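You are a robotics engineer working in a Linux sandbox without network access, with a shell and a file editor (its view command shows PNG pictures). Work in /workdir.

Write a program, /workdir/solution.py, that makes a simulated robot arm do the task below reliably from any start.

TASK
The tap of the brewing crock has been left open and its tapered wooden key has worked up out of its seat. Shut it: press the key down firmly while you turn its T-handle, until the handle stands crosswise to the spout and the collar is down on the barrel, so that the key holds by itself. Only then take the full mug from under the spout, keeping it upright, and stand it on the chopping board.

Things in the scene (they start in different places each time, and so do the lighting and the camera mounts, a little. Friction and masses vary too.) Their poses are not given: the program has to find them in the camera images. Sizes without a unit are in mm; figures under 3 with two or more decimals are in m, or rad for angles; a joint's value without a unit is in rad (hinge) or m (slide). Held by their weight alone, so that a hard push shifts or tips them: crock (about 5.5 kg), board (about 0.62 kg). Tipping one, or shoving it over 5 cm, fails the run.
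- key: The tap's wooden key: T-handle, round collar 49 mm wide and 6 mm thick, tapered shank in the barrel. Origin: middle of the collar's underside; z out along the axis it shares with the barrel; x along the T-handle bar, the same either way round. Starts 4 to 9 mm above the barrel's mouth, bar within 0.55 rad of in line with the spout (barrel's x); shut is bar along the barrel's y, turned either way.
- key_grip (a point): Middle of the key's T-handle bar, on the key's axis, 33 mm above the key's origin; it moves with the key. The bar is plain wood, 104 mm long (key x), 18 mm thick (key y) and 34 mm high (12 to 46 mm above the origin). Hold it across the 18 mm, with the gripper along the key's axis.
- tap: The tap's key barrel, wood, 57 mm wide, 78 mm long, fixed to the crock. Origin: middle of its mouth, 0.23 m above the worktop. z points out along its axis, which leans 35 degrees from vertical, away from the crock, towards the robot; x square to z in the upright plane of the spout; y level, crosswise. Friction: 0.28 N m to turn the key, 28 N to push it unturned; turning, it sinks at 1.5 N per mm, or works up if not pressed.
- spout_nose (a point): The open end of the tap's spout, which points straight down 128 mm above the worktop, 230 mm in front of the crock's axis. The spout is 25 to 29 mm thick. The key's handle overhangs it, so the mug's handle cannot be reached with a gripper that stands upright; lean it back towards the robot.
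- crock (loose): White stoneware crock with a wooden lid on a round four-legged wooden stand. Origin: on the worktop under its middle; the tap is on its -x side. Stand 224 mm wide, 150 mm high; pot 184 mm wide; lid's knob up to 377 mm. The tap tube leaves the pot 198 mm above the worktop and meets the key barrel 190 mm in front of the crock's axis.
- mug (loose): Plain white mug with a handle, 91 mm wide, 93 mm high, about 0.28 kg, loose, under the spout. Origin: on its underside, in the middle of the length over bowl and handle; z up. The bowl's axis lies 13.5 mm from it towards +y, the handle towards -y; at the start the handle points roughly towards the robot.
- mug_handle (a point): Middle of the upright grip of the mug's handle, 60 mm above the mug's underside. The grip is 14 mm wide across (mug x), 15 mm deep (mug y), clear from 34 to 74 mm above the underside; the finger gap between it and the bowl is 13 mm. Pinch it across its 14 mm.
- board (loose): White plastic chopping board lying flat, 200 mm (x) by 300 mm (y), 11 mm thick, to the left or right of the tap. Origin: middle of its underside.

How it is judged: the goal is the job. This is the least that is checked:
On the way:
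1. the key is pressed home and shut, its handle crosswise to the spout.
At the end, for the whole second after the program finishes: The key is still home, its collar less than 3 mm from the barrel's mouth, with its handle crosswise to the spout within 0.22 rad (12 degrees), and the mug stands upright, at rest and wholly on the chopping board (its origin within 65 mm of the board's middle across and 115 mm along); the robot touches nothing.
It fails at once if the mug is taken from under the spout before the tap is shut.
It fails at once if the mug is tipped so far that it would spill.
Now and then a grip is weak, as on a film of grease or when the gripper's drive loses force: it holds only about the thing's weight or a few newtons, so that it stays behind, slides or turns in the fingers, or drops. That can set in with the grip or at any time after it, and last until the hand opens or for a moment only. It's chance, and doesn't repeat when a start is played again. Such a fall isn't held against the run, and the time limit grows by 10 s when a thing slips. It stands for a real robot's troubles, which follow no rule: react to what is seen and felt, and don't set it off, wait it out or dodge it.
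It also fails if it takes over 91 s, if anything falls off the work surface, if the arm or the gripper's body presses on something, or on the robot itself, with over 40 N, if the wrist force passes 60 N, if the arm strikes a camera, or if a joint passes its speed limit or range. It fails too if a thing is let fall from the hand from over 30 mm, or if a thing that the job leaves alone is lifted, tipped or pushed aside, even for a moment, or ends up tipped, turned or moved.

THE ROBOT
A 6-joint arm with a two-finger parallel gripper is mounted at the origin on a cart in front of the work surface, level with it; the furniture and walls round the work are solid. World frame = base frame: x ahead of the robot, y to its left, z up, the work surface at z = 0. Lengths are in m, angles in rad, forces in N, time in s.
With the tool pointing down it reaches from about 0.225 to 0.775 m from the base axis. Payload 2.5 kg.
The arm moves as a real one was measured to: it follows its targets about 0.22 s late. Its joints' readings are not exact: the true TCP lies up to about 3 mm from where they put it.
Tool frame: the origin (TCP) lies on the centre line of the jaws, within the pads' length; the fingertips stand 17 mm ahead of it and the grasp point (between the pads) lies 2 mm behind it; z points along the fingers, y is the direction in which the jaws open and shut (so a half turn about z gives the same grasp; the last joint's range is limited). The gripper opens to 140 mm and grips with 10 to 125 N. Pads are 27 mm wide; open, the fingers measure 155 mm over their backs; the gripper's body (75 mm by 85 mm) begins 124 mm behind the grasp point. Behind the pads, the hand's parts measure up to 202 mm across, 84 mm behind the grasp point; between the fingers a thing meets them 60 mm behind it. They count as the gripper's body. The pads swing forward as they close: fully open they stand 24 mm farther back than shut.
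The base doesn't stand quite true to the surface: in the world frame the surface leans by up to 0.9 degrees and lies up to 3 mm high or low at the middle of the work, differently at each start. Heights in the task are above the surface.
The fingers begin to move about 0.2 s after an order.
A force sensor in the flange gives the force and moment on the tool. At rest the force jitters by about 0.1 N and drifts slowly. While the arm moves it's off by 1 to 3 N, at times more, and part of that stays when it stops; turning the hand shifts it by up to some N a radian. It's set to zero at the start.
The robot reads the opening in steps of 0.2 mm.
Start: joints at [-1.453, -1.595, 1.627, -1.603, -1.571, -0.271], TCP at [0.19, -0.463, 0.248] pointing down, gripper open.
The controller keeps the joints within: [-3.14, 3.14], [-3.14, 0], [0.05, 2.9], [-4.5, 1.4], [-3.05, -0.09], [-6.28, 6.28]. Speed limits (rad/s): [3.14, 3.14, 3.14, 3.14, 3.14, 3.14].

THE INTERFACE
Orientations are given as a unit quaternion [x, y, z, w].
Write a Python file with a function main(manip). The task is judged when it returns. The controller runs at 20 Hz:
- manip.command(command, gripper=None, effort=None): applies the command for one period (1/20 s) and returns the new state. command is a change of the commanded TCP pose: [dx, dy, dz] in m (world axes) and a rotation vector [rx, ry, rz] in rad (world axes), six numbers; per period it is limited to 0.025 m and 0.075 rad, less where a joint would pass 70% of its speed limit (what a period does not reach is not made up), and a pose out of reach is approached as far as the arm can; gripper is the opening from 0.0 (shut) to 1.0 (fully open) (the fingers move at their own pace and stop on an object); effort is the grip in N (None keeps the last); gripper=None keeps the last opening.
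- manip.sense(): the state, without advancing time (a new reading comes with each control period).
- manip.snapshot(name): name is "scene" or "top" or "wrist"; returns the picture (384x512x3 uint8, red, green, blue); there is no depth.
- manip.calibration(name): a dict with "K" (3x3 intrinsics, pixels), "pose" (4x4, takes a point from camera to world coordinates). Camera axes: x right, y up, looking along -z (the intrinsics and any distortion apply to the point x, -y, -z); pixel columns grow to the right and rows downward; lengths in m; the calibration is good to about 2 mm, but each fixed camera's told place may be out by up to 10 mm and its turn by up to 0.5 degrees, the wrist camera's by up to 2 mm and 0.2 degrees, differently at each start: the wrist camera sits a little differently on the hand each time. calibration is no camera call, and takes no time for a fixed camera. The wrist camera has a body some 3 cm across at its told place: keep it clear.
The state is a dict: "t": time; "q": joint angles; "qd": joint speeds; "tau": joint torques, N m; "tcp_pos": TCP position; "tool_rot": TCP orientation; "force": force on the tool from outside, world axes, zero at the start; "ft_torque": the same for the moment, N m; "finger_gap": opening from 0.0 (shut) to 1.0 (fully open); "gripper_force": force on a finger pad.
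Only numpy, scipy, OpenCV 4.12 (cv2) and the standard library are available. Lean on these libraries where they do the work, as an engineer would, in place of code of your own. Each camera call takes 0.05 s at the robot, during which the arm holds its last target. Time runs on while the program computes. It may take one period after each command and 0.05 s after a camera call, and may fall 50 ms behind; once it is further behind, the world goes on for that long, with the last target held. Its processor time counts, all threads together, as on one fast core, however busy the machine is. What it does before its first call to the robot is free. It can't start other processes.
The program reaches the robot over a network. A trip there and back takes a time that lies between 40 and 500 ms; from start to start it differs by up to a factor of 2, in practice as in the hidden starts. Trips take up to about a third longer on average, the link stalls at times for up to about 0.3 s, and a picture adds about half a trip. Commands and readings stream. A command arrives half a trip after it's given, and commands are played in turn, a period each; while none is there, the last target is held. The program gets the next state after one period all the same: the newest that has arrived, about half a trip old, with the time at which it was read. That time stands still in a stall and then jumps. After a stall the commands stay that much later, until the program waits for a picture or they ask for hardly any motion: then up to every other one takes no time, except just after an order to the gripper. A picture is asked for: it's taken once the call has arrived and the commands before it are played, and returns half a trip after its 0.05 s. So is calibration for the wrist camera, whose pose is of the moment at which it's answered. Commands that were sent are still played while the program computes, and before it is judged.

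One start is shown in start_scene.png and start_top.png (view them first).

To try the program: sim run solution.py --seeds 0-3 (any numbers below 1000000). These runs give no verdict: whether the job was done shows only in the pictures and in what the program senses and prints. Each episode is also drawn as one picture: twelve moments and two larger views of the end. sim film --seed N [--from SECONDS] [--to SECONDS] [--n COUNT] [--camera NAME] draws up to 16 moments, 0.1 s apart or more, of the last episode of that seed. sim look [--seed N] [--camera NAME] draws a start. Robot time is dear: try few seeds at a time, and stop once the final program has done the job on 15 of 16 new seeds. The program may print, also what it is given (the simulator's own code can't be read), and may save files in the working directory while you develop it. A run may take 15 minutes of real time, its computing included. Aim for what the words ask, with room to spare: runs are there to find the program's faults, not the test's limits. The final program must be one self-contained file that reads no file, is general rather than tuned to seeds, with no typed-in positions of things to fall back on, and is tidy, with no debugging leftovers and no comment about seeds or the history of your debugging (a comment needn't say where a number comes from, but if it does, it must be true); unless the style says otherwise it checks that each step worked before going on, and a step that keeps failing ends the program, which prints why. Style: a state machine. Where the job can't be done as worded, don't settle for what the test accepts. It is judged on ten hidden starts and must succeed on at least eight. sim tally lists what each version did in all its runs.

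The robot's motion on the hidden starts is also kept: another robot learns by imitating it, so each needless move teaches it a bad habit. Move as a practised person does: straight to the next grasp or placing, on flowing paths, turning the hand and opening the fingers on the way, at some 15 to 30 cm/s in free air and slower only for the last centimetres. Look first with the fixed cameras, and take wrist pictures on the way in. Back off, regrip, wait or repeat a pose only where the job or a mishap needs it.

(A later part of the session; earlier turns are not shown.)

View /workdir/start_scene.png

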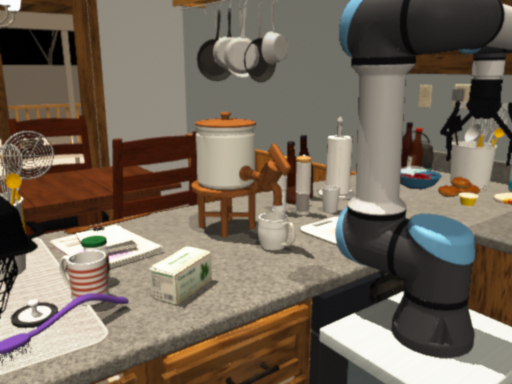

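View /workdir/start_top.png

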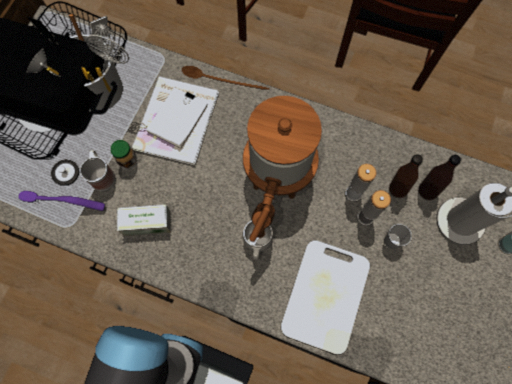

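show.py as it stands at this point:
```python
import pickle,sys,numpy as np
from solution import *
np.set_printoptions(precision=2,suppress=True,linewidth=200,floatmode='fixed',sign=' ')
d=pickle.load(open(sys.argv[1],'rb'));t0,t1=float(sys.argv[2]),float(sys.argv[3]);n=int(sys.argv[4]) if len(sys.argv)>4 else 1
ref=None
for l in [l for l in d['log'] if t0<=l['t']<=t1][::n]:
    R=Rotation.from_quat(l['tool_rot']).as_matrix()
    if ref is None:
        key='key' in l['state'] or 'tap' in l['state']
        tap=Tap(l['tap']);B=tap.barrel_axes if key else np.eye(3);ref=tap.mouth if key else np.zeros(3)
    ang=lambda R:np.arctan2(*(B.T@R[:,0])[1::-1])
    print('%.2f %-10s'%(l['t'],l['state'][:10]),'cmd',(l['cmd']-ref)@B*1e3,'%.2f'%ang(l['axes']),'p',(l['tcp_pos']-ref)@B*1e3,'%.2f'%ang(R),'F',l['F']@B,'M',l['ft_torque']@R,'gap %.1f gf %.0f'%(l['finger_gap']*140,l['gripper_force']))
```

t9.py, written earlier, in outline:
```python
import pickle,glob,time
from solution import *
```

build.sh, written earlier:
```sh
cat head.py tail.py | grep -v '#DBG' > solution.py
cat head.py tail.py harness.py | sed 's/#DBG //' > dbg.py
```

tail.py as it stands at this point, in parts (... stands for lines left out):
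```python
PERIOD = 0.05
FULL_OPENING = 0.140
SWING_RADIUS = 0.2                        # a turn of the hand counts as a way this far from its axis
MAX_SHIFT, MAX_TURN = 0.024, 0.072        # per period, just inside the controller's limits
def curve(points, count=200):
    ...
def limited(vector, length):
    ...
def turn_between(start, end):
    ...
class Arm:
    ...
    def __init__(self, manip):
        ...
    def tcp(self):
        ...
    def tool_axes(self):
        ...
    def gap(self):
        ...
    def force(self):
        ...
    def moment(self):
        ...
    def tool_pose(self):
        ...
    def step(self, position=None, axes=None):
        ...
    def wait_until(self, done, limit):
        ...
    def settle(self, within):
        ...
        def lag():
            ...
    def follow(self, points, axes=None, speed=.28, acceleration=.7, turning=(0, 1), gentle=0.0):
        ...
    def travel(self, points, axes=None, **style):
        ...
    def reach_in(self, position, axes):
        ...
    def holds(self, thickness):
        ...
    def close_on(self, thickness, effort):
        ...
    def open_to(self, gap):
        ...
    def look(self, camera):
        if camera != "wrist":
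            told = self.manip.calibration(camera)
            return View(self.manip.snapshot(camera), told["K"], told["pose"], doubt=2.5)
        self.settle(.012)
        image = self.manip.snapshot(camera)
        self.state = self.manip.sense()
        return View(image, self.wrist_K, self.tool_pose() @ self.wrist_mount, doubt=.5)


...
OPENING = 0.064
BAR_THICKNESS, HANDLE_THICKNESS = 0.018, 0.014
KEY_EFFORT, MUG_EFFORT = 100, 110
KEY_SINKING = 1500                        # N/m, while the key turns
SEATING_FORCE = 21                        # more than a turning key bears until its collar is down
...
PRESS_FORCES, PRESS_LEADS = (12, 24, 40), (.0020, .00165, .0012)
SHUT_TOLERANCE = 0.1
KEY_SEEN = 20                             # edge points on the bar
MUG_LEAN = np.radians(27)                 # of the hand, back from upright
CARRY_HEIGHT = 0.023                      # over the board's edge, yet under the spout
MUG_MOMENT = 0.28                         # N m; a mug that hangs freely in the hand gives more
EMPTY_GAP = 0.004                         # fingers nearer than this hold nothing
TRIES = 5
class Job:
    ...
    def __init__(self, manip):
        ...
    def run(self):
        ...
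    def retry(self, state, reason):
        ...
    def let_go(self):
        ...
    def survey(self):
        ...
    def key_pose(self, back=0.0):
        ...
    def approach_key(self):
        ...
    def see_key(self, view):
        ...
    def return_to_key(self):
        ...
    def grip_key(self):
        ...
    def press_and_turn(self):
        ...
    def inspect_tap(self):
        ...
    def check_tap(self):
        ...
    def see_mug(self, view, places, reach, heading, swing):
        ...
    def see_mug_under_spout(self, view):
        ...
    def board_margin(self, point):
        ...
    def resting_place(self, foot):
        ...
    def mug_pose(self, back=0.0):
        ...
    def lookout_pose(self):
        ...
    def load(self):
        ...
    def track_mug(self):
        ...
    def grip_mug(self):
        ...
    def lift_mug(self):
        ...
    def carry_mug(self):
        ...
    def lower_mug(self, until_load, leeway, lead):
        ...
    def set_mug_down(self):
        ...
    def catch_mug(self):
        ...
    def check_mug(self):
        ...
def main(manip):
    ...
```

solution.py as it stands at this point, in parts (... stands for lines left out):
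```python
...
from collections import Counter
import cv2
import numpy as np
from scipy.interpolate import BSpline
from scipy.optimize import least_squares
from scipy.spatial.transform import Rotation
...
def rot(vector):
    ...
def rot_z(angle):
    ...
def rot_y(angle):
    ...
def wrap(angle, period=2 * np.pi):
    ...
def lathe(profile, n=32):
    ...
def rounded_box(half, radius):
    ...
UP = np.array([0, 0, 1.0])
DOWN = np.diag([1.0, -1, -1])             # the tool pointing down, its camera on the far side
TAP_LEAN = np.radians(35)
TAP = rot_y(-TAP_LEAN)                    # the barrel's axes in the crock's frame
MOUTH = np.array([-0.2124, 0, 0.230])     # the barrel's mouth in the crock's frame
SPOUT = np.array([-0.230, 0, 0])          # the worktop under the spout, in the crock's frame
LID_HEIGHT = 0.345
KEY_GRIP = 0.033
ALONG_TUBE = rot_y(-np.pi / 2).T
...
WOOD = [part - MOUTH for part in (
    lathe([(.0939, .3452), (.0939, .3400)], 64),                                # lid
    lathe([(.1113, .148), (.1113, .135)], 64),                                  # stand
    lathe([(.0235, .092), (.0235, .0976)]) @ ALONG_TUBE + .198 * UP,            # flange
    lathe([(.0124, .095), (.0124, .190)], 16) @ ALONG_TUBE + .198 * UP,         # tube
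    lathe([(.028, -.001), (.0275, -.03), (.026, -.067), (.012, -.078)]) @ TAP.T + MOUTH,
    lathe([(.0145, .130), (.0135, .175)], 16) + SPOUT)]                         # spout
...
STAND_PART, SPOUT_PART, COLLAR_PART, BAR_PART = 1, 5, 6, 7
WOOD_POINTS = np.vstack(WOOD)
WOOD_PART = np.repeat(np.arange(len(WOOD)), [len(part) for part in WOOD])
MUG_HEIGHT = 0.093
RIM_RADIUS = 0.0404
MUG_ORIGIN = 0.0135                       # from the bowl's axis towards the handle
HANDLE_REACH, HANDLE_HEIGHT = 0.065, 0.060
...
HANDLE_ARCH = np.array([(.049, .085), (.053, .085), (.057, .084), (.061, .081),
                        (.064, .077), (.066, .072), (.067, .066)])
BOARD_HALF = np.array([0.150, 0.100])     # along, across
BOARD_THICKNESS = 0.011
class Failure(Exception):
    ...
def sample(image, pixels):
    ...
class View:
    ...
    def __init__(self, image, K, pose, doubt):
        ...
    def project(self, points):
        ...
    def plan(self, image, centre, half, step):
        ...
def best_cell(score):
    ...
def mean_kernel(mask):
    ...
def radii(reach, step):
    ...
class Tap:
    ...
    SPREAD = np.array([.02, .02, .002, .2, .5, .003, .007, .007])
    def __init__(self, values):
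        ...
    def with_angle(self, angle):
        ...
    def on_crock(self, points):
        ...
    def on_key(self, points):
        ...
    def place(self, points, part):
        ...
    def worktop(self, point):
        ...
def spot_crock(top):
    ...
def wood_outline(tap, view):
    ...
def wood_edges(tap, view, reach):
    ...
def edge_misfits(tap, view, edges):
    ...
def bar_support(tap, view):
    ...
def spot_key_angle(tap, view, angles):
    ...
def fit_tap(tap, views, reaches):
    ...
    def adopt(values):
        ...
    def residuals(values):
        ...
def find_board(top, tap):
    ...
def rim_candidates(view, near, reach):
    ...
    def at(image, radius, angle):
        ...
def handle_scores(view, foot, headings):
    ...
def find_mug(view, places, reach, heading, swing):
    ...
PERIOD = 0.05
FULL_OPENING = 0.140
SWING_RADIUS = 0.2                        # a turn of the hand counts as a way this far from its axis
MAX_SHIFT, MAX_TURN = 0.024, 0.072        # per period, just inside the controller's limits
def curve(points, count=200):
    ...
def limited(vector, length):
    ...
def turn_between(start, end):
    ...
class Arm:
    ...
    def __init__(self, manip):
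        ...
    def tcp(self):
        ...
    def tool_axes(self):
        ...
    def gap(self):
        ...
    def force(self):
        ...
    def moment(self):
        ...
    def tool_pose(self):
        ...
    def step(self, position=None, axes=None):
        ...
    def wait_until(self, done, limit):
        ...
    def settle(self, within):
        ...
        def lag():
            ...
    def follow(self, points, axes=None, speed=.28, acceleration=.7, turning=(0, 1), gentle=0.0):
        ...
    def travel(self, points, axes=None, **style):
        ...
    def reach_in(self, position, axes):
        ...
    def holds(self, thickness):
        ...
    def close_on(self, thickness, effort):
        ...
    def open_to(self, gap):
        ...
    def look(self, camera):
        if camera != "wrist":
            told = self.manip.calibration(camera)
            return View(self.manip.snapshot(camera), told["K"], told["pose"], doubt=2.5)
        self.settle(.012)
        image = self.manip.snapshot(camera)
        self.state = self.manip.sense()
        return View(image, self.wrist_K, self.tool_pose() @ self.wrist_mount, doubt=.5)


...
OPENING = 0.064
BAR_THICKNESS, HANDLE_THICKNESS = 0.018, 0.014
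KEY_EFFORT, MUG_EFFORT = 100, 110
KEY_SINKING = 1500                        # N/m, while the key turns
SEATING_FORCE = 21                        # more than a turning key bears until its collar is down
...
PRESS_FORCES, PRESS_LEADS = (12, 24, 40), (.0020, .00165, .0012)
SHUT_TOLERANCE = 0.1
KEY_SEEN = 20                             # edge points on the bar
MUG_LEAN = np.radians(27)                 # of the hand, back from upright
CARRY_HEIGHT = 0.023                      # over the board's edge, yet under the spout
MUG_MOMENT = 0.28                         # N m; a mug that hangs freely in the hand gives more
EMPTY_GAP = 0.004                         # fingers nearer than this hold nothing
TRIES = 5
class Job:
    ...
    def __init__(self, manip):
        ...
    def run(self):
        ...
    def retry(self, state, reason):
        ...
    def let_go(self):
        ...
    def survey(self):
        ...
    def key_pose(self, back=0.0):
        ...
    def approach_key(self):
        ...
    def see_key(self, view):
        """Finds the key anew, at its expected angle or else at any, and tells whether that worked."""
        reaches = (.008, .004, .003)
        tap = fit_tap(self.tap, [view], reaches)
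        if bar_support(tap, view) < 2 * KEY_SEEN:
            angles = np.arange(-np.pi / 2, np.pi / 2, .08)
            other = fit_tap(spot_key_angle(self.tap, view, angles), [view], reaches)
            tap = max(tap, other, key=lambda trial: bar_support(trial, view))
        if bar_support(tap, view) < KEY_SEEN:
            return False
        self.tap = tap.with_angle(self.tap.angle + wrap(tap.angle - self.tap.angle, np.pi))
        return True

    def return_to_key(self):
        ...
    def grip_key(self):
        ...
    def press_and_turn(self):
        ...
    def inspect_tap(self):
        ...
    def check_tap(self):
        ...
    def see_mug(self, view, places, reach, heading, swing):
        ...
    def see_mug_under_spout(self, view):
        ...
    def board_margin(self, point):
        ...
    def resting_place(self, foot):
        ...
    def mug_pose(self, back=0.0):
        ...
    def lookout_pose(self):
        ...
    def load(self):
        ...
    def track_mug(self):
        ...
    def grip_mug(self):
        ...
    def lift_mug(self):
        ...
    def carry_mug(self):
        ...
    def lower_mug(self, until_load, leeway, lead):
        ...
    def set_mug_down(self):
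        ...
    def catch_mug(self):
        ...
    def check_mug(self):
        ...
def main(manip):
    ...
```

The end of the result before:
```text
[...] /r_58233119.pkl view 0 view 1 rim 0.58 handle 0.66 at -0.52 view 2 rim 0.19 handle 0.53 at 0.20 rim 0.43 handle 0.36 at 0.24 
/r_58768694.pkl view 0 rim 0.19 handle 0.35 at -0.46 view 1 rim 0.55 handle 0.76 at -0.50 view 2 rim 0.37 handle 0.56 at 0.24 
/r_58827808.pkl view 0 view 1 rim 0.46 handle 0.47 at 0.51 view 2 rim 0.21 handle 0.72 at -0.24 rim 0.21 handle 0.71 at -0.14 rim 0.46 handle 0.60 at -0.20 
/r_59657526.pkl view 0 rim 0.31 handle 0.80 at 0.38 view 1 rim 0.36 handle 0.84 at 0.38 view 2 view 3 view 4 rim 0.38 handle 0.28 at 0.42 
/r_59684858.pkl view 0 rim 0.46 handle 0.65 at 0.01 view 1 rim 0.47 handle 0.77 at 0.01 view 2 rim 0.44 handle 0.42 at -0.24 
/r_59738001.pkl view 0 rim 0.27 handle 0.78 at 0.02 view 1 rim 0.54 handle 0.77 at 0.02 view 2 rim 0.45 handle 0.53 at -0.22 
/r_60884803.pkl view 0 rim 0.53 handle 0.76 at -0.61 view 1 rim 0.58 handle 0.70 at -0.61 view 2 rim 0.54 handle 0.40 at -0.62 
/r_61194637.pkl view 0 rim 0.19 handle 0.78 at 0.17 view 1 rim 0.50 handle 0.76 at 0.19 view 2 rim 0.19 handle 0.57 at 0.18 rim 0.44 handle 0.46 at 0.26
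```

```bash
cd /workdir; python3 show.py data/r_59657526.pkl 3.3 4.6 1;python3 show.py data/r_59657526.pkl 5.9 6.3 1; cat > t14.py <<'E'
from t9 import *
for f in sorted(glob.glob('data/r_*')):
    d=pickle.load(open(f,'rb'));o=[]
    for p in d['pics']:
        if p[0]!='wrist':continue
        s=p[2];prev=[l for l in d['log'] if l['t']<s['t']-1e-6][-1]
        o.append('dt %.2f lag %.1f->%.1f qd %.3f'%(s['t']-prev['t'],1e3*np.linalg.norm(prev['cmd']-prev['tcp_pos']),1e3*np.linalg.norm(prev['cmd']-s['tcp_pos']),abs(s['qd']).max()))
    print(f[7:12],' | '.join(o))
d=pickle.load(open('data/r_59657526.pkl','rb'));W=[wv(d,p) for p in d['pics'] if p[0]=='wrist'];tap=Tap([l for l in d['log'] if l['state']=='grip_key'][0]['tap'])
for w in W[:2]: print(fit_tap(tap,[w],(.008,.004,.003)).values*1e3,w.shift,find_mug(w,[tap.on_crock(SPOUT)],.035,tap.yaw,1.3))
E
python3 t14.py
```

```text
3.34 approach_k cmd [   0.00    0.00  121.65] 0.14 p [-18.70 -21.17 141.82] 0.11 F [ 0.98 -0.38  0.02] M [ 0.19 -1.02  0.02] gap 64.0 gf 0
3.38 approach_k cmd [   0.00    0.00  121.65] 0.14 p [-14.35 -16.38 138.33] 0.12 F [ 0.95  1.65 -0.60] M [ 0.19 -1.02  0.03] gap 64.0 gf 0
3.44 approach_k cmd [   0.00    0.00  121.65] 0.14 p [ -9.51 -10.95 133.78] 0.12 F [ 1.11  0.96 -0.27] M [ 0.21 -1.02  0.03] gap 64.0 gf 0
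3.48 approach_k cmd [   0.00    0.00  121.65] 0.14 p [ -6.95  -7.99 130.92] 0.13 F [ 1.12 -0.29 -0.64] M [ 0.21 -1.03  0.03] gap 64.0 gf 0
3.53 approach_k cmd [   0.00    0.00  121.65] 0.14 p [ -4.68  -5.35 128.08] 0.13 F [ 1.18 -0.22 -0.64] M [ 0.21 -1.04  0.02] gap 64.0 gf 0
3.89 return_to_ cmd [  0.11  -0.28 121.11] 0.14 p [ -0.21  -0.21 121.95] 0.14 F [ 0.30  0.23 -0.26] M [ 0.15 -1.11  0.03] gap 64.0 gf 0
3.95 return_to_ cmd [  0.75  -1.96 120.45] 0.14 p [ -0.12  -0.11 121.86] 0.14 F [ 0.17  0.16 -0.15] M [ 0.15 -1.10  0.04] gap 64.0 gf 0
3.99 return_to_ cmd [  1.89  -4.94 120.08] 0.14 p [ -0.08  -0.07 121.79] 0.14 F [ 0.30  0.17  0.11] M [ 0.15 -1.11  0.03] gap 64.0 gf 0
4.04 return_to_ cmd [  2.95  -7.71 119.98] 0.13 p [ -0.05  -0.04 121.73] 0.14 F [ 0.50  0.12 -0.06] M [ 0.16 -1.11  0.03] gap 64.0 gf 0
4.09 return_to_ cmd [  3.54  -9.26 119.97] 0.13 p [ -0.01  -0.07 121.63] 0.14 F [ 0.14  0.40  0.13] M [ 0.17 -1.12  0.04] gap 64.0 gf 0
4.14 return_to_ cmd [  3.77  -9.85 119.97] 0.13 p [  0.10  -0.36 121.41] 0.14 F [ 0.21  0.32 -0.05] M [ 0.18 -1.12  0.03] gap 64.0 gf 0
4.19 return_to_ cmd [  3.77  -9.85 119.97] 0.13 p [  0.41  -1.09 121.14] 0.14 F [ 0.19  0.11 -0.07] M [ 0.19 -1.12  0.04] gap 64.0 gf 0
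4.58 grip_key   cmd [  3.77  -9.92 119.18] 0.13 p [  3.49  -9.19 120.01] 0.13 F [ 0.31 -0.24  0.38] M [ 0.13 -1.11  0.04] gap 64.0 gf 0
5.92 grip_key   cmd [-0.00  0.00 37.47] 0.12 p [-0.02  0.02 38.03] 0.12 F [ 0.21 -0.71  0.47] M [ 0.15 -1.12  0.04] gap 49.9 gf 0
5.97 grip_key   cmd [-0.00  0.00 37.47] 0.12 p [-0.02  0.01 37.82] 0.12 F [ 0.42 -0.84  0.58] M [ 0.14 -1.12  0.04] gap 37.5 gf 0
6.02 grip_key   cmd [-0.00  0.00 37.47] 0.12 p [-0.01  0.06 37.68] 0.12 F [-1.36  6.96  5.89] M [ 3.22 -1.39  0.03] gap 25.1 gf 4
6.07 grip_key   cmd [-0.00  0.00 37.47] 0.12 p [  0.06   0.11  37.69] 0.12 F [-0.63 -0.51  7.08] M [ 0.53 -1.58 -0.23] gap 15.0 gf 98
6.12 press_and_ cmd [-0.00  0.00 35.69] 0.13 p [  0.09   0.09  37.70] 0.12 F [-2.08  0.68  7.14] M [ 0.91 -1.81 -0.19] gap 15.0 gf 97
6.17 press_and_ cmd [-0.00  0.00 35.70] 0.15 p [  0.10   0.08  37.70] 0.12 F [-2.12  1.02  7.27] M [ 0.98 -1.87 -0.20] gap 15.0 gf 97
6.22 press_and_ cmd [-0.00  0.00 35.70] 0.18 p [  0.11   0.08  37.69] 0.12 F [-2.18  1.00  8.00] M [ 1.00 -1.91 -0.19] gap 15.0 gf 97
6.27 press_and_ cmd [-0.00  0.00 35.69] 0.22 p [  0.11   0.07  37.69] 0.12 F [-2.42  1.39  8.17] M [ 1.03 -1.95 -0.19] gap 15.0 gf 97
49980 dt 0.32 lag 7.4->0.5 qd 0.012 | dt 0.31 lag 9.7->0.7 qd 0.018 | dt 0.31 lag 11.2->0.8 qd 0.025
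50472 dt 0.26 lag 6.4->0.7 qd 0.020 | dt 0.38 lag 9.1->0.4 qd 0.010 | dt 0.29 lag 10.2->0.8 qd 0.034
56529 dt 0.25 lag 10.5->1.2 qd 0.030 | dt 0.24 lag 8.1->1.0 qd 0.026 | dt 0.27 lag 8.9->0.9 qd 0.035
56845 dt 0.46 lag 9.1->0.2 qd 0.005 | dt 0.28 lag 6.6->0.6 qd 0.015 | dt 0.27 lag 8.9->0.9 qd 0.032 | dt 0.29 lag 11.3->0.9 qd 0.029
57665 dt 0.21 lag 10.5->1.8 qd 0.042 | dt 0.22 lag 5.7->0.8 qd 0.022 | dt 0.23 lag 7.5->1.0 qd 0.027 | dt 0.25 lag 8.9->1.0 qd 0.033 | dt 0.21 lag 10.0->1.7 qd 0.054
58058 dt 0.29 lag 7.2->0.6 qd 0.021 | dt 0.29 lag 7.3->0.6 qd 0.018 | dt 0.30 lag 10.2->0.8 qd 0.032
58233 dt 0.21 lag 10.8->1.9 qd 0.048 | dt 0.18 lag 9.2->2.0 qd 0.048 | dt 0.22 lag 10.1->1.6 qd 0.052
58768 dt 0.42 lag 9.4->0.3 qd 0.006 | dt 0.25 lag 7.8->0.9 qd 0.024 | dt 0.23 lag 10.9->1.5 qd 0.048
58827 dt 0.29 lag 7.8->0.6 qd 0.019 | dt 0.25 lag 8.6->1.0 qd 0.025 | dt 0.28 lag 9.9->0.9 qd 0.039
59657 dt 0.25 lag 9.6->1.1 qd 0.035 | dt 0.24 lag 9.5->2.3 qd 0.027 | dt 0.27 lag 9.2->0.9 qd 0.022 | dt 0.26 lag 10.9->1.2 qd 0.057 | dt 0.27 lag 9.6->1.0 qd 0.034
59684 dt 0.22 lag 7.4->1.1 qd 0.035 | dt 0.22 lag 7.5->1.1 qd 0.027 | dt 0.26 lag 9.4->1.0 qd 0.042
59738 dt 0.27 lag 9.5->1.0 qd 0.023 | dt 0.26 lag 8.5->0.9 qd 0.031 | dt 0.26 lag 9.5->1.0 qd 0.040
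60884 dt 0.22 lag 8.2->1.2 qd 0.031 | dt 0.25 lag 7.2->0.9 qd 0.023 | dt 0.24 lag 11.8->1.5 qd 0.059
61194 dt 0.21 lag 10.1->1.7 qd 0.041 | dt 0.22 lag 7.1->1.0 qd 0.025 | dt 0.22 lag 11.5->1.7 qd 0.057
[560.995 -44.996 230.25  166.038 131.737   7.263  -6.95   -6.86 ] [ 0.121 -0.112] (array([ 0.545, -0.046,  0.001]), np.float64(0.38095994698107294))
[561.649 -48.734 230.935 161.978 128.383   7.317  -6.308  -6.665] [ 0.105 -0.115] (array([ 0.546, -0.05 ,  0.001]), np.float64(0.38095994698107294))
```

```bash
cd /workdir; python3 - <<'E'
s=open('tail.py').read()
s=s.replace('''        self.settle(.012)
        image = self.manip.snapshot(camera)
        self.state = self.manip.sense()
        return View(image, self.wrist_K, self.tool_pose() @ self.wrist_mount, doubt=.5)
''','''        self.settle(.005)
        before = self.tool_pose()
        image = self.manip.snapshot(camera)
        self.state = self.manip.sense()
        pose = .3 * before + .7 * self.tool_pose()    # it is taken in between, as the hand comes to rest
        return View(image, self.wrist_K, pose @ self.wrist_mount, doubt=.5)
''')
open('tail.py','w').write(s)
E
sh build.sh; rm data/r_*; echo 3 > fault_n; for s in 14 15 16; do sim run dbg_fault.py --seeds $s; done
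```

```text
seed 14: ran (27.25 s, 0.23 s of it while the program computed)
  peaks (forces smoothed over 0.04 s; joint_speed as a share of its limit): {'wrist_N': 29.93, 'joint_speed': 0.34}
  printed:
      0.0 s  survey
      0.0 s  approach_key
       tap [ 0.555  -0.0352  0.23    0.1668  0.1386  0.0057 -0.0003 -0.0013] [ 0.5594 -0.0462  0.2309  0.164   0.135   0.0073 -0.0056 -0.0065] 34.60663476667477 [0.4539 0.3098 0.011 ] -0.1047197551196608
       cand [ 0.5435 -0.0474  0.0008] rim 0.30 handle 0.84 at 0.38
      3.9 s  grip_key
      5.5 s  press_and_turn
      9.4 s  inspect_tap
     11.7 s  check_tap
       key [ 0.5602 -0.0469  0.2316  0.1664  1.5509  0.0025 -0.0007 -0.0046] 93.62868193733601
       cand [ 0.5439 -0.046   0.0016] rim 0.68 handle 0.53 at 0.39
     12.3 s  grip_mug
     14.3 s  lift_mug
     14.7 s  carry_mug
    FAULT ('carry_mug', 6, 0.21428571428571425, 10, 8) 15.025
             the mug slipped in the fingers
     15.3 s  catch_mug
     15.9 s  check_mug
       cand [ 0.5387 -0.0185  0.0015] rim 0.49 handle 0.69 at 0.37
       margin -0.20715936638623397
             the mug is not on the board yet
     17.8 s  grip_mug
     19.5 s  lift_mug
     20.0 s  carry_mug
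     22.5 s  set_mug_down
     23.8 s  check_mug
       cand [0.471  0.3036 0.012 ] rim 0.40 handle 0.25 at 0.40
       margin 0.09387722741373038
    Done: the tap is shut and the mug stands on the board.
    data/r_59657526.pkl
seed 14 drawn, picture: /workdir/pics/film_23_14.png
1 run
seed 15: ran (28.3 s, 0.28 s of it while the program computed)
  peaks (forces smoothed over 0.04 s; joint_speed as a share of its limit): {'wrist_N': 30.94, 'joint_speed': 0.37}
  printed:
      0.0 s  survey
      0.0 s  approach_key
       tap [ 0.5471  0.0691  0.2297 -0.1945 -0.337   0.0052  0.0024  0.0001] [ 0.5538  0.0733  0.23   -0.1929 -0.2418  0.0071  0.0071 -0.0015] 30.98230815326382 [0.4518 0.3071 0.0107] 0.10471975511965859
       cand [0.5358 0.0703 0.    ] rim 0.21 handle 0.80 at -0.31
      4.0 s  grip_key
      5.7 s  press_and_turn
      9.8 s  inspect_tap
     12.0 s  check_tap
       key [ 0.5552  0.0745  0.2307 -0.1915 -1.5683  0.0027  0.0011  0.0013] 89.37528752434666
       cand [0.5366 0.0711 0.0007] rim 0.59 handle 0.76 at -0.35
     12.7 s  grip_mug
     14.7 s  lift_mug
     15.2 s  carry_mug
    FAULT ('carry_mug', 26, 0.09642857142857142, 10, 999) 16.45
             the mug slipped in the fingers
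     16.7 s  catch_mug
     18.2 s  check_mug
       cand [0.5029 0.2436 0.0009] rim 0.23 handle 0.41 at 0.16
       cand [0.4959 0.2446 0.0119] rim 0.55 handle 0.28 at 0.22
       margin 0.02976481015180163
             the mug is not on the board yet
     20.0 s  grip_mug
     21.7 s  lift_mug
     22.1 s  carry_mug
     23.1 s  set_mug_down
     24.9 s  check_mug
       cand [0.4727 0.3146 0.012 ] rim 0.46 handle 0.37 at 0.24
       margin 0.0981449779679373
    Done: the tap is shut and the mug stands on the board.
    data/r_59352840.pkl
seed 15 drawn, picture: /workdir/pics/film_24_15.png
1 run
seed 16: ran (26.02 s, 0.28 s of it while the program computed)
  peaks (forces smoothed over 0.04 s; joint_speed as a share of its limit): {'wrist_N': 28.76, 'joint_speed': 0.55}
  printed:
      0.0 s  survey
      0.0 s  approach_key
       tap [ 0.5382  0.005   0.2297 -0.0609 -0.3283  0.0055 -0.0006  0.0002] [ 0.5434  0.0096  0.2325 -0.0609 -0.2985  0.0076 -0.0075 -0.0021] 32.944681613736904 [0.4426 0.2999 0.0107] 0.10471975511965859
       cand [0.5253 0.0069 0.0024] rim 0.26 handle 0.82 at 0.30
      3.8 s  grip_key
      5.4 s  press_and_turn
      9.4 s  inspect_tap
     11.9 s  check_tap
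       key [ 0.5437  0.0086  0.234  -0.0641 -1.5531  0.0041 -0.0008  0.0013] 93.67970658575025
       cand [0.5259 0.0056 0.004 ] rim 0.35 handle 0.78 at 0.30
     12.5 s  grip_mug
     14.5 s  lift_mug
     14.9 s  carry_mug
    FAULT ('carry_mug', 12, 0.09642857142857142, 10, 3) 15.5333
             the mug slipped in the fingers
     15.7 s  catch_mug
     16.1 s  check_mug
       cand [0.4994 0.0745 0.004 ] rim 0.81 handle 0.79 at 0.16
       margin -0.13413511019279475
             the mug is not on the board yet
     17.8 s  grip_mug
     19.5 s  lift_mug
     19.9 s  carry_mug
     21.9 s  set_mug_down
     22.6 s  check_mug
       cand [0.4679 0.3077 0.0039] rim 0.23 handle 0.72 at 0.23
       cand [0.4619 0.3077 0.0149] rim 0.48 handle 0.50 at 0.25
       margin 0.0982907329865533
    Done: the tap is shut and the mug stands on the board.
    data/r_58650050.pkl
seed 16 drawn, picture: /workdir/pics/film_25_16.png
1 run
```

```bash
cd /workdir; python3 - <<'E'
s=open('tail.py').read()
s=s.replace('''        self.tap = tap.with_angle(self.tap.angle + wrap(tap.angle - self.tap.angle, np.pi))
''','''        # The bar is the same either way round: keep the reading that is near the hand's own angle.
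        near = np.clip(self.tap.angle, -.3, .3)
        self.tap = tap.with_angle(near + wrap(tap.angle - near, np.pi))
''')
s=s.replace('''            return View(self.manip.snapshot(camera), told["K"], told["pose"], doubt=2.5)
''','''            image = self.manip.snapshot(camera)
            self.state = self.manip.sense()
            return View(image, told["K"], told["pose"], doubt=2.5)
''')
open('tail.py','w').write(s)
E
sh build.sh; cat solution.py; awk 'length>110' solution.py
```

```text
"""Shut the crock's tap, then carry the mug from under the spout to the chopping board.

The crock, tap and key are found by fitting the outline of their wooden parts to the
pictures, the mug by its rim and handle, the board by its white rectangle. The job is
a state machine (class Job): every state checks its result and names the next state.
Lengths are in m, angles in rad, forces in N.
"""
from collections import Counter

import cv2
import numpy as np
from scipy.interpolate import BSpline
from scipy.optimize import least_squares
from scipy.spatial.transform import Rotation

cv2.setNumThreads(1)


# ---------------------------------------------------------------- geometry

def rot(vector):
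    return cv2.Rodrigues(np.array(vector, float))[0]


def rot_z(angle):
    return rot([0, 0, angle])


def rot_y(angle):
    return rot([0, angle, 0])


def wrap(angle, period=2 * np.pi):
    return (angle + period / 2) % period - period / 2


def lathe(profile, n=32):
    """Points of a body of revolution about z, from (radius, height) pairs."""
    turn = np.linspace(0, 2 * np.pi, n, endpoint=False) + 1e-3
    return np.array([[r * np.cos(a), r * np.sin(a), z] for r, z in profile for a in turn])


def rounded_box(half, radius):
    ball = lathe([(np.cos(e), np.sin(e)) for e in (-1.5, -1, -.5, -.01, .01, .5, 1, 1.5)], 12)
    ball = np.vstack([ball, ball * [1, -1, 1]])
    return ball * radius + np.sign(ball) * (np.array(half) - radius)


UP = np.array([0, 0, 1.0])
DOWN = np.diag([1.0, -1, -1])             # the tool pointing down, its camera on the far side
TAP_LEAN = np.radians(35)
TAP = rot_y(-TAP_LEAN)                    # the barrel's axes in the crock's frame
MOUTH = np.array([-0.2124, 0, 0.230])     # the barrel's mouth in the crock's frame
SPOUT = np.array([-0.230, 0, 0])          # the worktop under the spout, in the crock's frame
LID_HEIGHT = 0.345
KEY_GRIP = 0.033
ALONG_TUBE = rot_y(-np.pi / 2).T

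# Convex wooden parts. The first six are about the barrel's mouth, the rest in the key's frame.
WOOD = [part - MOUTH for part in (
    lathe([(.0939, .3452), (.0939, .3400)], 64),                                # lid
    lathe([(.1113, .148), (.1113, .135)], 64),                                  # stand
    lathe([(.0235, .092), (.0235, .0976)]) @ ALONG_TUBE + .198 * UP,            # flange
    lathe([(.0124, .095), (.0124, .190)], 16) @ ALONG_TUBE + .198 * UP,         # tube
    lathe([(.028, -.001), (.0275, -.03), (.026, -.067), (.012, -.078)]) @ TAP.T + MOUTH,
    lathe([(.0145, .130), (.0135, .175)], 16) + SPOUT)]                         # spout
WOOD += [lathe([(.0245, 0), (.0245, .006)]),                                    # collar
         rounded_box((.0513, .0089, .017), .007) + .029 * UP]                   # bar
STAND_PART, SPOUT_PART, COLLAR_PART, BAR_PART = 1, 5, 6, 7
WOOD_POINTS = np.vstack(WOOD)
WOOD_PART = np.repeat(np.arange(len(WOOD)), [len(part) for part in WOOD])

MUG_HEIGHT = 0.093
RIM_RADIUS = 0.0404
MUG_ORIGIN = 0.0135                       # from the bowl's axis towards the handle
HANDLE_REACH, HANDLE_HEIGHT = 0.065, 0.060
# The middle of the handle's upper arch, as (distance from the bowl's axis, height).
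HANDLE_ARCH = np.array([(.049, .085), (.053, .085), (.057, .084), (.061, .081),
                        (.064, .077), (.066, .072), (.067, .066)])
BOARD_HALF = np.array([0.150, 0.100])     # along, across
BOARD_THICKNESS = 0.011


class Failure(Exception):
    """The job cannot go on."""


# ---------------------------------------------------------------- perception

def sample(image, pixels):
    pixels = pixels.astype(np.float32)
    return cv2.remap(image, pixels[..., 0], pixels[..., 1], cv2.INTER_LINEAR,
                     borderMode=cv2.BORDER_REPLICATE)


class View:
    """A white-balanced picture with its camera.

    `shift` is the calibration's error in pixels, as far as it is known, and `doubt`
    how large that error is expected to be.
    """

    def __init__(self, image, K, pose, doubt):
        self.K, self.axes, self.eye = np.array(K), pose[:3, :3], pose[:3, 3]
        self.shift, self.doubt = np.zeros(2), doubt
        veil = np.percentile(image[::6, ::6, 1], 3)    # glare lifts the blacks and pales the wood
        image = np.maximum(image - np.float32(veil), 0)
        pixels = image[::6, ::6].reshape(-1, 3)
        low, high = pixels.min(1), pixels.max(1)
        grey = pixels[(low > 30) & (high < 1.6 * low) & (high + veil < 250)]
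        self.image = image / np.median(grey / grey.mean(1, keepdims=True), axis=0)
        red, green, blue = cv2.split(self.image)
        self.grey = green
        self.wood = ((red > 1.3 * green) & (red > 1.7 * blue) & (red > 25)).astype(np.float32)
        self.hidden = np.maximum(self.wood, green < .3 * np.median(grey))    # by wood or the fingers

    def project(self, points):
        local = (points - self.eye) @ self.axes
        return (local[..., :2] / local[..., 2:] * [-self.K[0, 0], self.K[1, 1]]
                + self.K[:2, 2] + self.shift)

    def plan(self, image, centre, half, step):
        """The image laid on the level plane through `centre`, and the points of its cells."""
        nx, ny = (round(h / step) for h in half)
        grid = np.mgrid[-nx:nx + 1, -ny:ny + 1, 0:1][..., 0].transpose(1, 2, 0) * step + centre
        return sample(image, self.project(grid)), grid


def best_cell(score):
    return np.unravel_index(score.argmax(), score.shape)


def mean_kernel(mask):
    return (mask / mask.sum()).astype(np.float32)


def radii(reach, step):
    n = round(reach / step)
    return np.hypot(*np.mgrid[-n:n + 1, -n:n + 1]) * step


class Tap:
    """The pose of crock and key: mouth (3), yaw, key angle, key lift, the worktop's tilt (2)."""

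    SPREAD = np.array([.02, .02, .002, .2, .5, .003, .007, .007])

    def __init__(self, values):
        self.values = np.array(values, float)
        self.mouth = self.values[:3]
        self.yaw, self.angle, self.lift = self.values[3:6]
        self.tilt = rot([*self.values[6:8], 0])
        self.crock_axes = self.tilt @ rot_z(self.yaw)
        self.barrel_axes = self.crock_axes @ TAP
        self.key_axes = self.barrel_axes @ rot_z(self.angle)
        self.axis = self.barrel_axes[:, 2]

    def with_angle(self, angle):
        return Tap([*self.values[:4], angle, *self.values[5:]])

    def on_crock(self, points):
        return (points - MOUTH) @ self.crock_axes.T + self.mouth

    def on_key(self, points):
        return points @ self.key_axes.T + self.mouth + self.lift * self.axis

    def place(self, points, part):
        """World positions of points of the wooden parts."""
        return np.where(part[:, None] >= COLLAR_PART, self.on_key(points), self.on_crock(points + MOUTH))

    def worktop(self, point):
        """The point of the worktop straight above or below `point`."""
        normal = self.tilt[:, 2]
        return point - UP * ((point - self.on_crock(SPOUT)) @ normal) / normal[2]


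def spot_crock(top):
    """A first guess of the tap's pose, from the round lid and the wood sticking out below it."""
    wood, grid = top.plan(top.wood, [.65, 0, LID_HEIGHT], (.45, .55), .005)
    r = radii(.12, .005)
    score = cv2.filter2D(wood, -1, mean_kernel(r < .092) - .7 * mean_kernel((r > .1) & (r < .12)))
    if score.max() < .6:
        return None
    foot = grid[best_cell(score)] * [1, 1, 0]
    spine = [(.13, .198), (.15, .198), (.17, .198), (.19, .198), (.2, .215), (.212, .23), (.23, .255)]
    points = np.array([[-x, y, z] for x, z in spine for y in np.linspace(-.025, .025, 11)])
    yaws = np.arange(-1.3, 1.3, .02)
    cover = sample(top.wood, top.project(np.array([foot + points @ rot_z(a).T for a in yaws])))
    yaw = yaws[np.convolve(cover.mean(1), np.ones(5), "same").argmax()]
    return Tap([*(foot + rot_z(yaw) @ MOUTH), yaw, 0, .0065, 0, 0])


def wood_outline(tap, view):
    """Points along the expected outline of the wood: model point, part, pixel, outward normal."""
    pixels = view.project(tap.place(WOOD_POINTS, WOOD_PART))
    covered = np.zeros(view.wood.shape, np.float32)
    found = []
    for part in range(len(WOOD)):
        own = np.flatnonzero(WOOD_PART == part)
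        hull = own[cv2.convexHull(pixels[own].astype(np.float32), returnPoints=False)[:, 0]]
        cv2.fillConvexPoly(covered, np.rint(pixels[hull] * 16).astype(np.int32), 1, shift=4)
        if part == SPOUT_PART:                # its bend is not modelled: it only hides things
            continue
        side = pixels[np.roll(hull, -1)] - pixels[hull]
        length = np.linalg.norm(side, axis=1)
        run = np.r_[0, np.cumsum(length)]
        at = np.arange(0, run[-1], 6 if part <= STAND_PART else 2)
        i = np.searchsorted(run, at, "right") - 1
        share = ((at - run[i]) / length[i])[:, None]
        points = (1 - share) * WOOD_POINTS[hull[i]] + share * WOOD_POINTS[np.roll(hull, -1)[i]]
        found.append((points, np.full(len(i), part), side[i, ::-1] * [1, -1] / length[i, None]))
    points, part, normal = (np.concatenate(column) for column in zip(*found))
    pixel = view.project(tap.place(points, part))
    keep = ((sample(covered, (pixel + 2.5 * normal)[None])[0] < .5) & (pixel > 5).all(1)
            & (pixel < np.array(covered.shape[::-1]) - 6).all(1))
    return points[keep], part[keep], pixel[keep], normal[keep]


def wood_edges(tap, view, reach):
    """The outline moved onto the wood's edges, where one lies within `reach` pixels."""
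    points, part, pixel, normal = wood_outline(tap, view)
    if not len(points):
        raise Failure("the tap is out of sight")
    steps = np.arange(-reach - 2, reach + 2.1, .5)
    colour = sample(view.image, pixel[:, None] + steps[:, None] * normal[:, None])
    warmth = colour[..., 0] - colour[..., 2]
    saturation = warmth / (colour[..., 0] + colour[..., 2] + 20)
    fall = warmth[:, 2:-6] + warmth[:, 3:-5] - warmth[:, 5:-3] - warmth[:, 6:-2]
    border = (saturation[:, :-8] > .18) & (saturation[:, 8:] < np.minimum(.16, .5 * saturation[:, :-8]))
    steps, row = steps[4:-4], np.arange(len(points))
    i = np.argmax(fall * border / (1 + (steps / reach) ** 2), axis=1).clip(1, len(steps) - 2)
    before, peak, after = fall[row, i - 1], fall[row, i], fall[row, i + 1]
    fine = .5 * (before - after) / np.minimum(before - 2 * peak + after, -1e-3)
    pixel = pixel + (steps[i] + .5 * fine.clip(-1, 1))[:, None] * normal
    keep = border[row, i] & (peak > 15)
    return points[keep], part[keep], pixel[keep], normal[keep]


def edge_misfits(tap, view, edges):
    points, part, pixel, normal = edges
    return ((view.project(tap.place(points, part)) - pixel) * normal).sum(1)


def bar_support(tap, view):
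    """How many points of the bar's expected outline lie on an edge, the near ones counting most."""
    edges = wood_edges(tap, view, 4)
    misfit = edge_misfits(tap, view, edges)[edges[1] == BAR_PART]
    return (1 / (1 + (misfit / 1.5) ** 2)).sum()


def spot_key_angle(tap, view, angles):
    return max((tap.with_angle(angle) for angle in angles), key=lambda trial: bar_support(trial, view))


def fit_tap(tap, views, reaches):
    """Fits the tap's pose and each view's shift to the wood's edges, in ever narrower rounds."""
    prior = np.r_[tap.values[:2], MOUTH[2], tap.yaw, tap.angle, .005, np.zeros(2 + 2 * len(views))]
    spread = np.r_[Tap.SPREAD, np.repeat([view.doubt for view in views], 2)]

    def adopt(values):
        for view, shift in zip(views, values[8:].reshape(-1, 2)):
            view.shift = shift
        return Tap(values[:8])

    def residuals(values):
        """The priors, and the edges' misfits with outliers softened and doubtful views weighed down."""
        trial, result = adopt(values), [(values - prior) / spread]
        for view, seen in zip(views, edges):
            misfit = edge_misfits(trial, view, seen)
            result.append(misfit / (1 + (misfit / (250 * reach)) ** 2) ** .25 / (1 + view.doubt))
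        return np.concatenate(result)

    for reach in reaches:
        edges = [wood_edges(tap, view, max(2, reach * view.K[0, 0] / np.linalg.norm(view.eye - tap.mouth)))
                 for view in views]
        values = np.concatenate([tap.values] + [view.shift for view in views])
        values = least_squares(residuals, values, x_scale=spread, ftol=1e-3, max_nfev=10).x
        tap = adopt(values)
    return tap


def find_board(top, tap):
    """The middle of the board's top and the heading of its long side, or None."""
    step = .006
    grey, grid = top.plan(top.grey, tap.on_crock(SPOUT) + BOARD_THICKNESS * UP, (.4, .65), step)
    wood, _ = top.plan(top.wood, grid.mean((0, 1)), (.4, .65), step)
    white = np.clip((grey / np.median(grey) - 1.2) / .3, 0, 1) * (1 - wood)
    local = (grid - tap.mouth) @ tap.crock_axes
    beside_tap = (grid[..., 0] < tap.mouth[0] + .15) & (abs(local[..., 1]) > .1)
    cells = np.mgrid[-35:36, -35:36].transpose(1, 2, 0) * step
    best = (.5, None)
    for heading in np.arange(-np.pi / 2, np.pi / 2, np.pi / 30):
        out = (abs(cells @ rot_z(heading)[:2, :2]) - BOARD_HALF).max(2)
        kernel = mean_kernel(out < 0) - .7 * mean_kernel((out > 0) & (out < .025))
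        score = cv2.filter2D(white, -1, kernel, borderType=cv2.BORDER_CONSTANT) * beside_tap
        if score.max() > best[0]:
            best = (score.max(), (grid[best_cell(score)], heading))
    return best[1]


def rim_candidates(view, near, reach):
    """Feet of the bowl's axis within `reach` of `near` that fit a thin bright rim, with their scores."""
    step, count = .001, 48
    rim_centre, half = near + MUG_HEIGHT * UP, (reach + .05,) * 2
    grey, grid = view.plan(np.log(view.grey + 10), rim_centre, half, step)
    hidden, _ = view.plan(view.hidden, rim_centre, half, step)
    clear = 1 - cv2.dilate(hidden, np.ones((9, 9), np.uint8))
    n = 2 * round(reach / step) + 1
    edge = (len(grey) - n) // 2

    def at(image, radius, angle):
        i, j = (edge + round(radius / step * c) for c in (np.cos(angle), np.sin(angle)))
        return image[i:i + n, j:j + n]

    score = np.zeros((n, n), np.float32)
    for angle in np.linspace(0, 2 * np.pi, count, endpoint=False):
        inner, outer = (np.tanh((at(grey, RIM_RADIUS, angle) - at(grey, RIM_RADIUS + d, angle)) / .25)
                        for d in (-.004, .004))
        score += (inner + np.minimum(inner, outer)) * at(clear, RIM_RADIUS, angle) / (2 * count)
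    score = cv2.GaussianBlur(score, (3, 3), .7)
    peaks = sorted(np.argwhere(score == cv2.dilate(score, np.ones((7, 7), np.uint8))),
                   key=lambda cell: -score[tuple(cell)])
    return [(grid[edge + i, edge + j] - MUG_HEIGHT * UP, score[i, j]) for i, j in peaks[:5]]


def handle_scores(view, foot, headings):
    """How much the handle stands out as a band as white as the rim, for each of the headings."""
    points = np.array([[-r, y, z] for r, z in HANDLE_ARCH for y in (-.0105, -.005, .005, .0105)])
    pixels = view.project(np.array([foot + points @ rot_z(a).T for a in headings]))
< truncated lines 329-527 >
...ack from upright
CARRY_HEIGHT = 0.023                      # over the board's edge, yet under the spout
MUG_MOMENT = 0.28                         # N m; a mug that hangs freely in the hand gives more
EMPTY_GAP = 0.004                         # fingers nearer than this hold nothing
TRIES = 5


class Job:
    """The state machine. Each state is a method that returns the next state, or None at the end."""

    def __init__(self, manip):
        self.arm = Arm(manip)
        self.setbacks = Counter()
        self.fixed_views = []
        self.tap = None
        self.board = self.board_heading = None
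        self.mug = self.mug_heading = None    # the foot of the bowl's axis; from handle to bowl
        self.mug_in_hand = None               # that foot in the tool's frame
        self.empty_moment = None

    def run(self):
        state = self.survey
        while state:
            print(f"{self.arm.state['t']:5.1f} s  {state.__name__}")
            state = state()
        print("Done: the tap is shut and the mug stands on the board.")

    def retry(self, state, reason):
        """Notes a setback and names the state that deals with it, unless it keeps coming."""
        self.setbacks[reason] += 1
        if self.setbacks[reason] >= TRIES:
            raise Failure(f"{reason}, {TRIES} times")
        print(f"         {reason}")
        return state

    def let_go(self):
        self.arm.open_to(OPENING)
        if not self.arm.wait_until(lambda: self.arm.gap > .02 and self.arm.state["gripper_force"] < 5, 2.5):
            raise Failure("the fingers do not open")

    # ---- the tap

    def survey(self):
        top, scene = self.arm.look("top"), self.arm.look("scene")
        tap = spot_crock(top)
        if tap is None:
            return self.retry(self.survey, "the crock is not seen")
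        tap = fit_tap(tap, [top], (.015, .008))
        tap = spot_key_angle(tap, top, np.arange(-.6, .61, .1))
        self.fixed_views = [scene, top]
        self.tap = fit_tap(tap, self.fixed_views, (.02, .01, .005))
        board = find_board(top, self.tap)
        if board is None:
            return self.retry(self.survey, "the board is not seen")
        self.board, self.board_heading = board
        self.mug, self.mug_heading = self.tap.on_crock(SPOUT), self.tap.yaw
        return self.approach_key

    def key_pose(self, back=0.0):
        return self.tap.on_key(UP * (KEY_GRIP - .002 + back)), self.tap.key_axes @ DOWN

    def approach_key(self):
        """Goes to the key's axis, and sharpens what the fixed cameras told with a wrist picture."""
        position, axes = self.key_pose(back=.085)
        self.arm.open_to(OPENING)
        self.arm.travel([position + .04 * self.tap.axis, position], axes)
        view = self.arm.look("wrist")
        tap = fit_tap(self.tap, self.fixed_views + [view], (.015, .006, .003))
        self.board = tap.worktop(self.board + tap.mouth - self.tap.mouth) + BOARD_THICKNESS * UP
        self.tap, self.mug = tap, tap.on_crock(SPOUT)
        self.see_mug_under_spout(view)        # a finger may hide it; it is looked for again later
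        if bar_support(tap, view) < KEY_SEEN:
            return self.retry(self.return_to_key, "the key is not seen")
        return self.grip_key

    def see_key(self, view):
        """Finds the key anew, at its expected angle or else at any, and tells whether that worked."""
        reaches = (.008, .004, .003)
        tap = fit_tap(self.tap, [view], reaches)
        if bar_support(tap, view) < 2 * KEY_SEEN:
            angles = np.arange(-np.pi / 2, np.pi / 2, .08)
            other = fit_tap(spot_key_angle(self.tap, view, angles), [view], reaches)
            tap = max(tap, other, key=lambda trial: bar_support(trial, view))
        if bar_support(tap, view) < KEY_SEEN:
            return False
        # The bar is the same either way round: keep the reading that is near the hand's own angle.
        near = np.clip(self.tap.angle, -.3, .3)
        self.tap = tap.with_angle(near + wrap(tap.angle - near, np.pi))
        return True

    def return_to_key(self):
        """After a setback: goes to where the key can be seen, and looks again."""
        self.let_go()
        position, axes = self.key_pose(back=.085)
        rise = (position - self.arm.position) @ self.tap.axis
        self.arm.travel([self.arm.position + rise * self.tap.axis, position], axes, turning=(.6, 1))
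        if not self.see_key(self.arm.look("wrist")):
            return self.retry(self.return_to_key, "the key is not seen")
        position, axes = self.key_pose(back=.07)
        if np.linalg.norm(turn_between(self.arm.axes, axes)) > .3:
            self.arm.travel([position], axes)
        return self.grip_key

    def grip_key(self):
        if not self.arm.reach_in(*self.key_pose()):
            return self.retry(self.return_to_key, "the fingers ran into the tap")
        if not self.arm.close_on(BAR_THICKNESS, KEY_EFFORT):
            return self.retry(self.return_to_key, "the key is not held")
        return self.press_and_turn

    def press_and_turn(self):
        """Presses the key while it turns, and slows the turn so that it is home before it is shut."""
        arm, tap = self.arm, self.tap
        barrel = tap.barrel_axes
        angle, rate = tap.angle, 0.0
        shut = goal = np.copysign(np.pi / 2, angle)
        top = arm.tcp @ tap.axis
        centre = (arm.position @ barrel)[:2]
        hand, turned_seated, slipping = angle, 0.0, 0
        for _ in range(round(12 / PERIOD)):
            *side, press = arm.force @ barrel
            height = arm.tcp @ tap.axis
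            bar = arm.tool_axes[:, 0] @ barrel
            hand, before = np.arctan2(bar[1], bar[0]), hand
            turned_seated = turned_seated + abs(hand - before) if press > SEATING_FORCE else 0.0
            seated = turned_seated > .15
            self.tap = tap.with_angle(hand)
            if seated and abs(hand - shut) < .03:
                return self.inspect_tap

            # A hand that sinks more easily than the key can is sliding down the bar.
            sliding = press < KEY_SINKING * (top - height) - 3
            slipping = slipping + 1 if sliding or not arm.holds(BAR_THICKNESS) else 0
            if slipping > 2:
                return self.retry(self.return_to_key, "the key slipped in the fingers")

            if seated or (goal != shut and abs(hand - goal) < .1):
                goal = shut
            elif abs(hand - shut) < .03:      # shut but not home: it sinks only while it turns
                goal = shut - np.copysign(.5, shut)
            left = goal - angle
            wanted = min(.9, np.sqrt(3 * abs(left)) if seated else max(.2, .7 * abs(left)))
            rate += np.clip(np.copysign(min(wanted, abs(left) / PERIOD), left) - rate, -.2, .2)
            angle += rate * PERIOD
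            centre = centre + 5e-6 * (side - np.clip(side, -3, 3))     # gives way to side forces
            lead = np.interp(press, PRESS_FORCES, PRESS_LEADS)
            arm.step(barrel @ [*centre, height - lead], barrel @ rot_z(angle) @ DOWN)
        return self.retry(self.return_to_key, "the key did not go home")

    def inspect_tap(self):
        """Lets go and swings to the mug's handle. One picture on the way shows both key and mug."""
        arm = self.arm
        self.let_go()
        position, axes = self.lookout_pose()
        arm.travel([arm.position + .075 * self.tap.axis, position + .09 * UP, position], axes,
                   turning=(.17, .85))
        return self.check_tap

    def check_tap(self):
        view = self.arm.look("wrist")
        if not self.see_key(view):
            self.arm.travel([self.arm.position + .02 * UP])
            return self.retry(self.check_tap, "the key is not seen")
        if abs(abs(self.tap.angle) - np.pi / 2) > SHUT_TOLERANCE:
            return self.retry(self.return_to_key, "the handle is not crosswise")
        if not self.see_mug_under_spout(view):
            return self.retry(self.check_mug, "the mug is not seen")
        return self.grip_mug

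    # ---- the mug

    def see_mug(self, view, places, reach, heading, swing):
        found = find_mug(view, places, reach, heading, swing)
        if found:
            self.mug, self.mug_heading = found
        return bool(found)

    def see_mug_under_spout(self, view):
        return self.see_mug(view, [self.tap.on_crock(SPOUT)], .035, self.tap.yaw, 1.3)

    def board_margin(self, point):
        """How far inside the board's edge a point lies."""
        return (BOARD_HALF - abs((point - self.board) @ rot_z(self.board_heading))[:2]).min()

    def resting_place(self, foot):
        """Where a mug's foot comes to rest: on the worktop, the board, or across its edge."""
        on_board = np.interp(self.board_margin(foot), (-.033, .01), (0, 1))
        return self.tap.worktop(foot) + on_board * BOARD_THICKNESS * UP

    def mug_pose(self, back=0.0):
        """The hand on the handle, a little outside its middle so that the fingertips clear the bowl."""
        turned = rot_z(self.mug_heading)
        axes = turned @ rot_y(-MUG_LEAN) @ DOWN
        grasp = self.mug + turned @ [-HANDLE_REACH - .004, 0, HANDLE_HEIGHT - .002]
        return grasp + (.002 - back) * axes[:, 2], axes

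    def lookout_pose(self):
        """Above the mug's handle and in front of the key, where the wrist camera sees both."""
        position, axes = self.mug_pose(back=.055)
        return position + .105 * UP, axes

    def load(self):
        """The moment of what hangs in the hand. It reads far more steadily than the force."""
        return (self.empty_moment - self.arm.moment)[1]

    def track_mug(self):
        """Takes the mug to be where the hand is, as long as the handle is between the fingers."""
        if self.arm.gap > EMPTY_GAP:
            axes = self.arm.tool_axes
            self.mug = self.arm.tcp + axes @ self.mug_in_hand
            self.mug_heading = np.arctan2(axes[1, 0], axes[0, 0])

    def grip_mug(self):
        position, axes = self.mug_pose()
        if not self.arm.reach_in(position, axes):
            return self.retry(self.check_mug, "the fingers ran into the mug")
        self.empty_moment = self.arm.moment
        self.mug_in_hand = (self.mug - position) @ axes
        if not self.arm.close_on(HANDLE_THICKNESS, MUG_EFFORT):
            return self.retry(self.check_mug, "the mug's handle is not held")
        return self.lift_mug

    def lift_mug(self):
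        arm = self.arm
        floor = arm.position[2]
        for _ in arm.follow([arm.position + CARRY_HEIGHT * UP], speed=.1, acceleration=.5):
            pass
        arm.wait_until(lambda: arm.tcp[2] > floor + .003, 1.5)
        if not arm.wait_until(lambda: self.load() > MUG_MOMENT, .2):
            return self.retry(self.catch_mug, "the mug slipped in the fingers")
        return self.carry_mug

    def carry_mug(self):
        """Carries the mug upright and low, so that it can neither fall far nor tip far if it slips."""
        arm = self.arm
        outward = np.arctan2(self.board[1], self.board[0])
        askew = wrap(self.mug_heading - outward)
        turn = np.clip(askew, -.35, .35) - askew
        axes = rot_z(turn) @ arm.axes
        foot = self.board + rot_z(self.mug_heading + turn) @ [MUG_ORIGIN, 0, 0]
        goal = foot - axes @ self.mug_in_hand
        over = goal + (CARRY_HEIGHT - BOARD_THICKNESS) * UP
        bend = limited((over - arm.position) / 2, .03)
        # The height of the grip is less sure on a mug that was picked up from the board's edge.
        hover = .005 if self.board_margin(self.mug) < -.04 else .01
        loads, gap, lost = [], arm.gap, 0
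        for _ in arm.follow([over - bend, over, goal + hover * UP], axes,
                            speed=.16, acceleration=.4, turning=(.05, .95), gentle=.01):
            self.track_mug()
            loads.append(self.load())
            hanging = loads[-1] > max(MUG_MOMENT, .6 * np.median(loads))
            dragging = abs((arm.moment - self.empty_moment)[0]) > .45
            loose = not arm.holds(HANDLE_THICKNESS) or abs(arm.gap - gap) > .0015
            lost = lost + 1 if dragging or loose or not hanging else 0
            if lost >= 2:
                return self.retry(self.catch_mug, "the mug slipped in the fingers")
        return self.set_mug_down

    def lower_mug(self, until_load, leeway, lead):
        """Lowers the hand where it is, until the surface has taken the load down to `until_load`.

        It goes at most `leeway` below the height at which the mug should stand. The command
        leads the hand by `lead` only, which limits the force however late the touch is felt.
        """
        arm = self.arm
        arm.settle(.008)
        foot = arm.position + arm.axes @ self.mug_in_hand
        lowest = arm.position[2] + self.resting_place(foot)[2] - foot[2] - leeway
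        for _ in range(round(8 / PERIOD)):
            self.track_mug()
            if arm.gap < EMPTY_GAP or self.load() < until_load or arm.tcp[2] < lowest:
                break
            arm.step(np.r_[arm.position[:2], min(arm.position[2], arm.tcp[2] - lead)])
        arm.step(np.r_[arm.position[:2], arm.tcp[2]])
        self.mug = self.resting_place(self.mug)

    def set_mug_down(self):
        self.lower_mug(until_load=0, leeway=.012, lead=.0025)
        return self.check_mug

    def catch_mug(self):
        """After a slip: brakes, and presses the mug lightly down, which rights it if it has turned."""
        self.arm.step(np.r_[self.arm.tcp[:2], self.arm.position[2]])
        self.lower_mug(until_load=-.25, leeway=.002, lead=.0045)
        return self.check_mug

    def check_mug(self):
        """Lets go, backs off and looks where the mug stands."""
        arm = self.arm
        self.let_go()
        position, axes = self.mug_pose(back=.09 + .03 * self.setbacks["the mug is not seen"])
        rise = max(position[2] - arm.position[2], 0)
        way = np.linalg.norm(position - arm.position)
        arm.travel([arm.position + rise * arm.axes[:, 2] / arm.axes[2, 2], position], axes,
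                   speed=.22, turning=(min(.7, rise / (way + 1e-6)), 1))
        expected, facing = self.mug, self.mug_heading
        levels = [self.tap.worktop(expected) + height * UP for height in (0, BOARD_THICKNESS)]
        if not self.see_mug(arm.look("wrist"), levels, .12, facing, np.pi):
            return self.retry(self.check_mug, "the mug is not seen")
        self.mug = self.resting_place(self.mug)
        if self.board_margin(self.mug) > .075:
            return None
        if abs(wrap(self.mug_heading - facing)) > .25 or np.linalg.norm(self.mug - expected) > .03:
            return self.retry(self.check_mug, "the mug has moved: its handle needs a look from the front")
        return self.retry(self.grip_mug, "the mug is not on the board yet")


def main(manip):
    try:
        Job(manip).run()
    except Failure as reason:
        print(f"Stopped: {reason}.")
```

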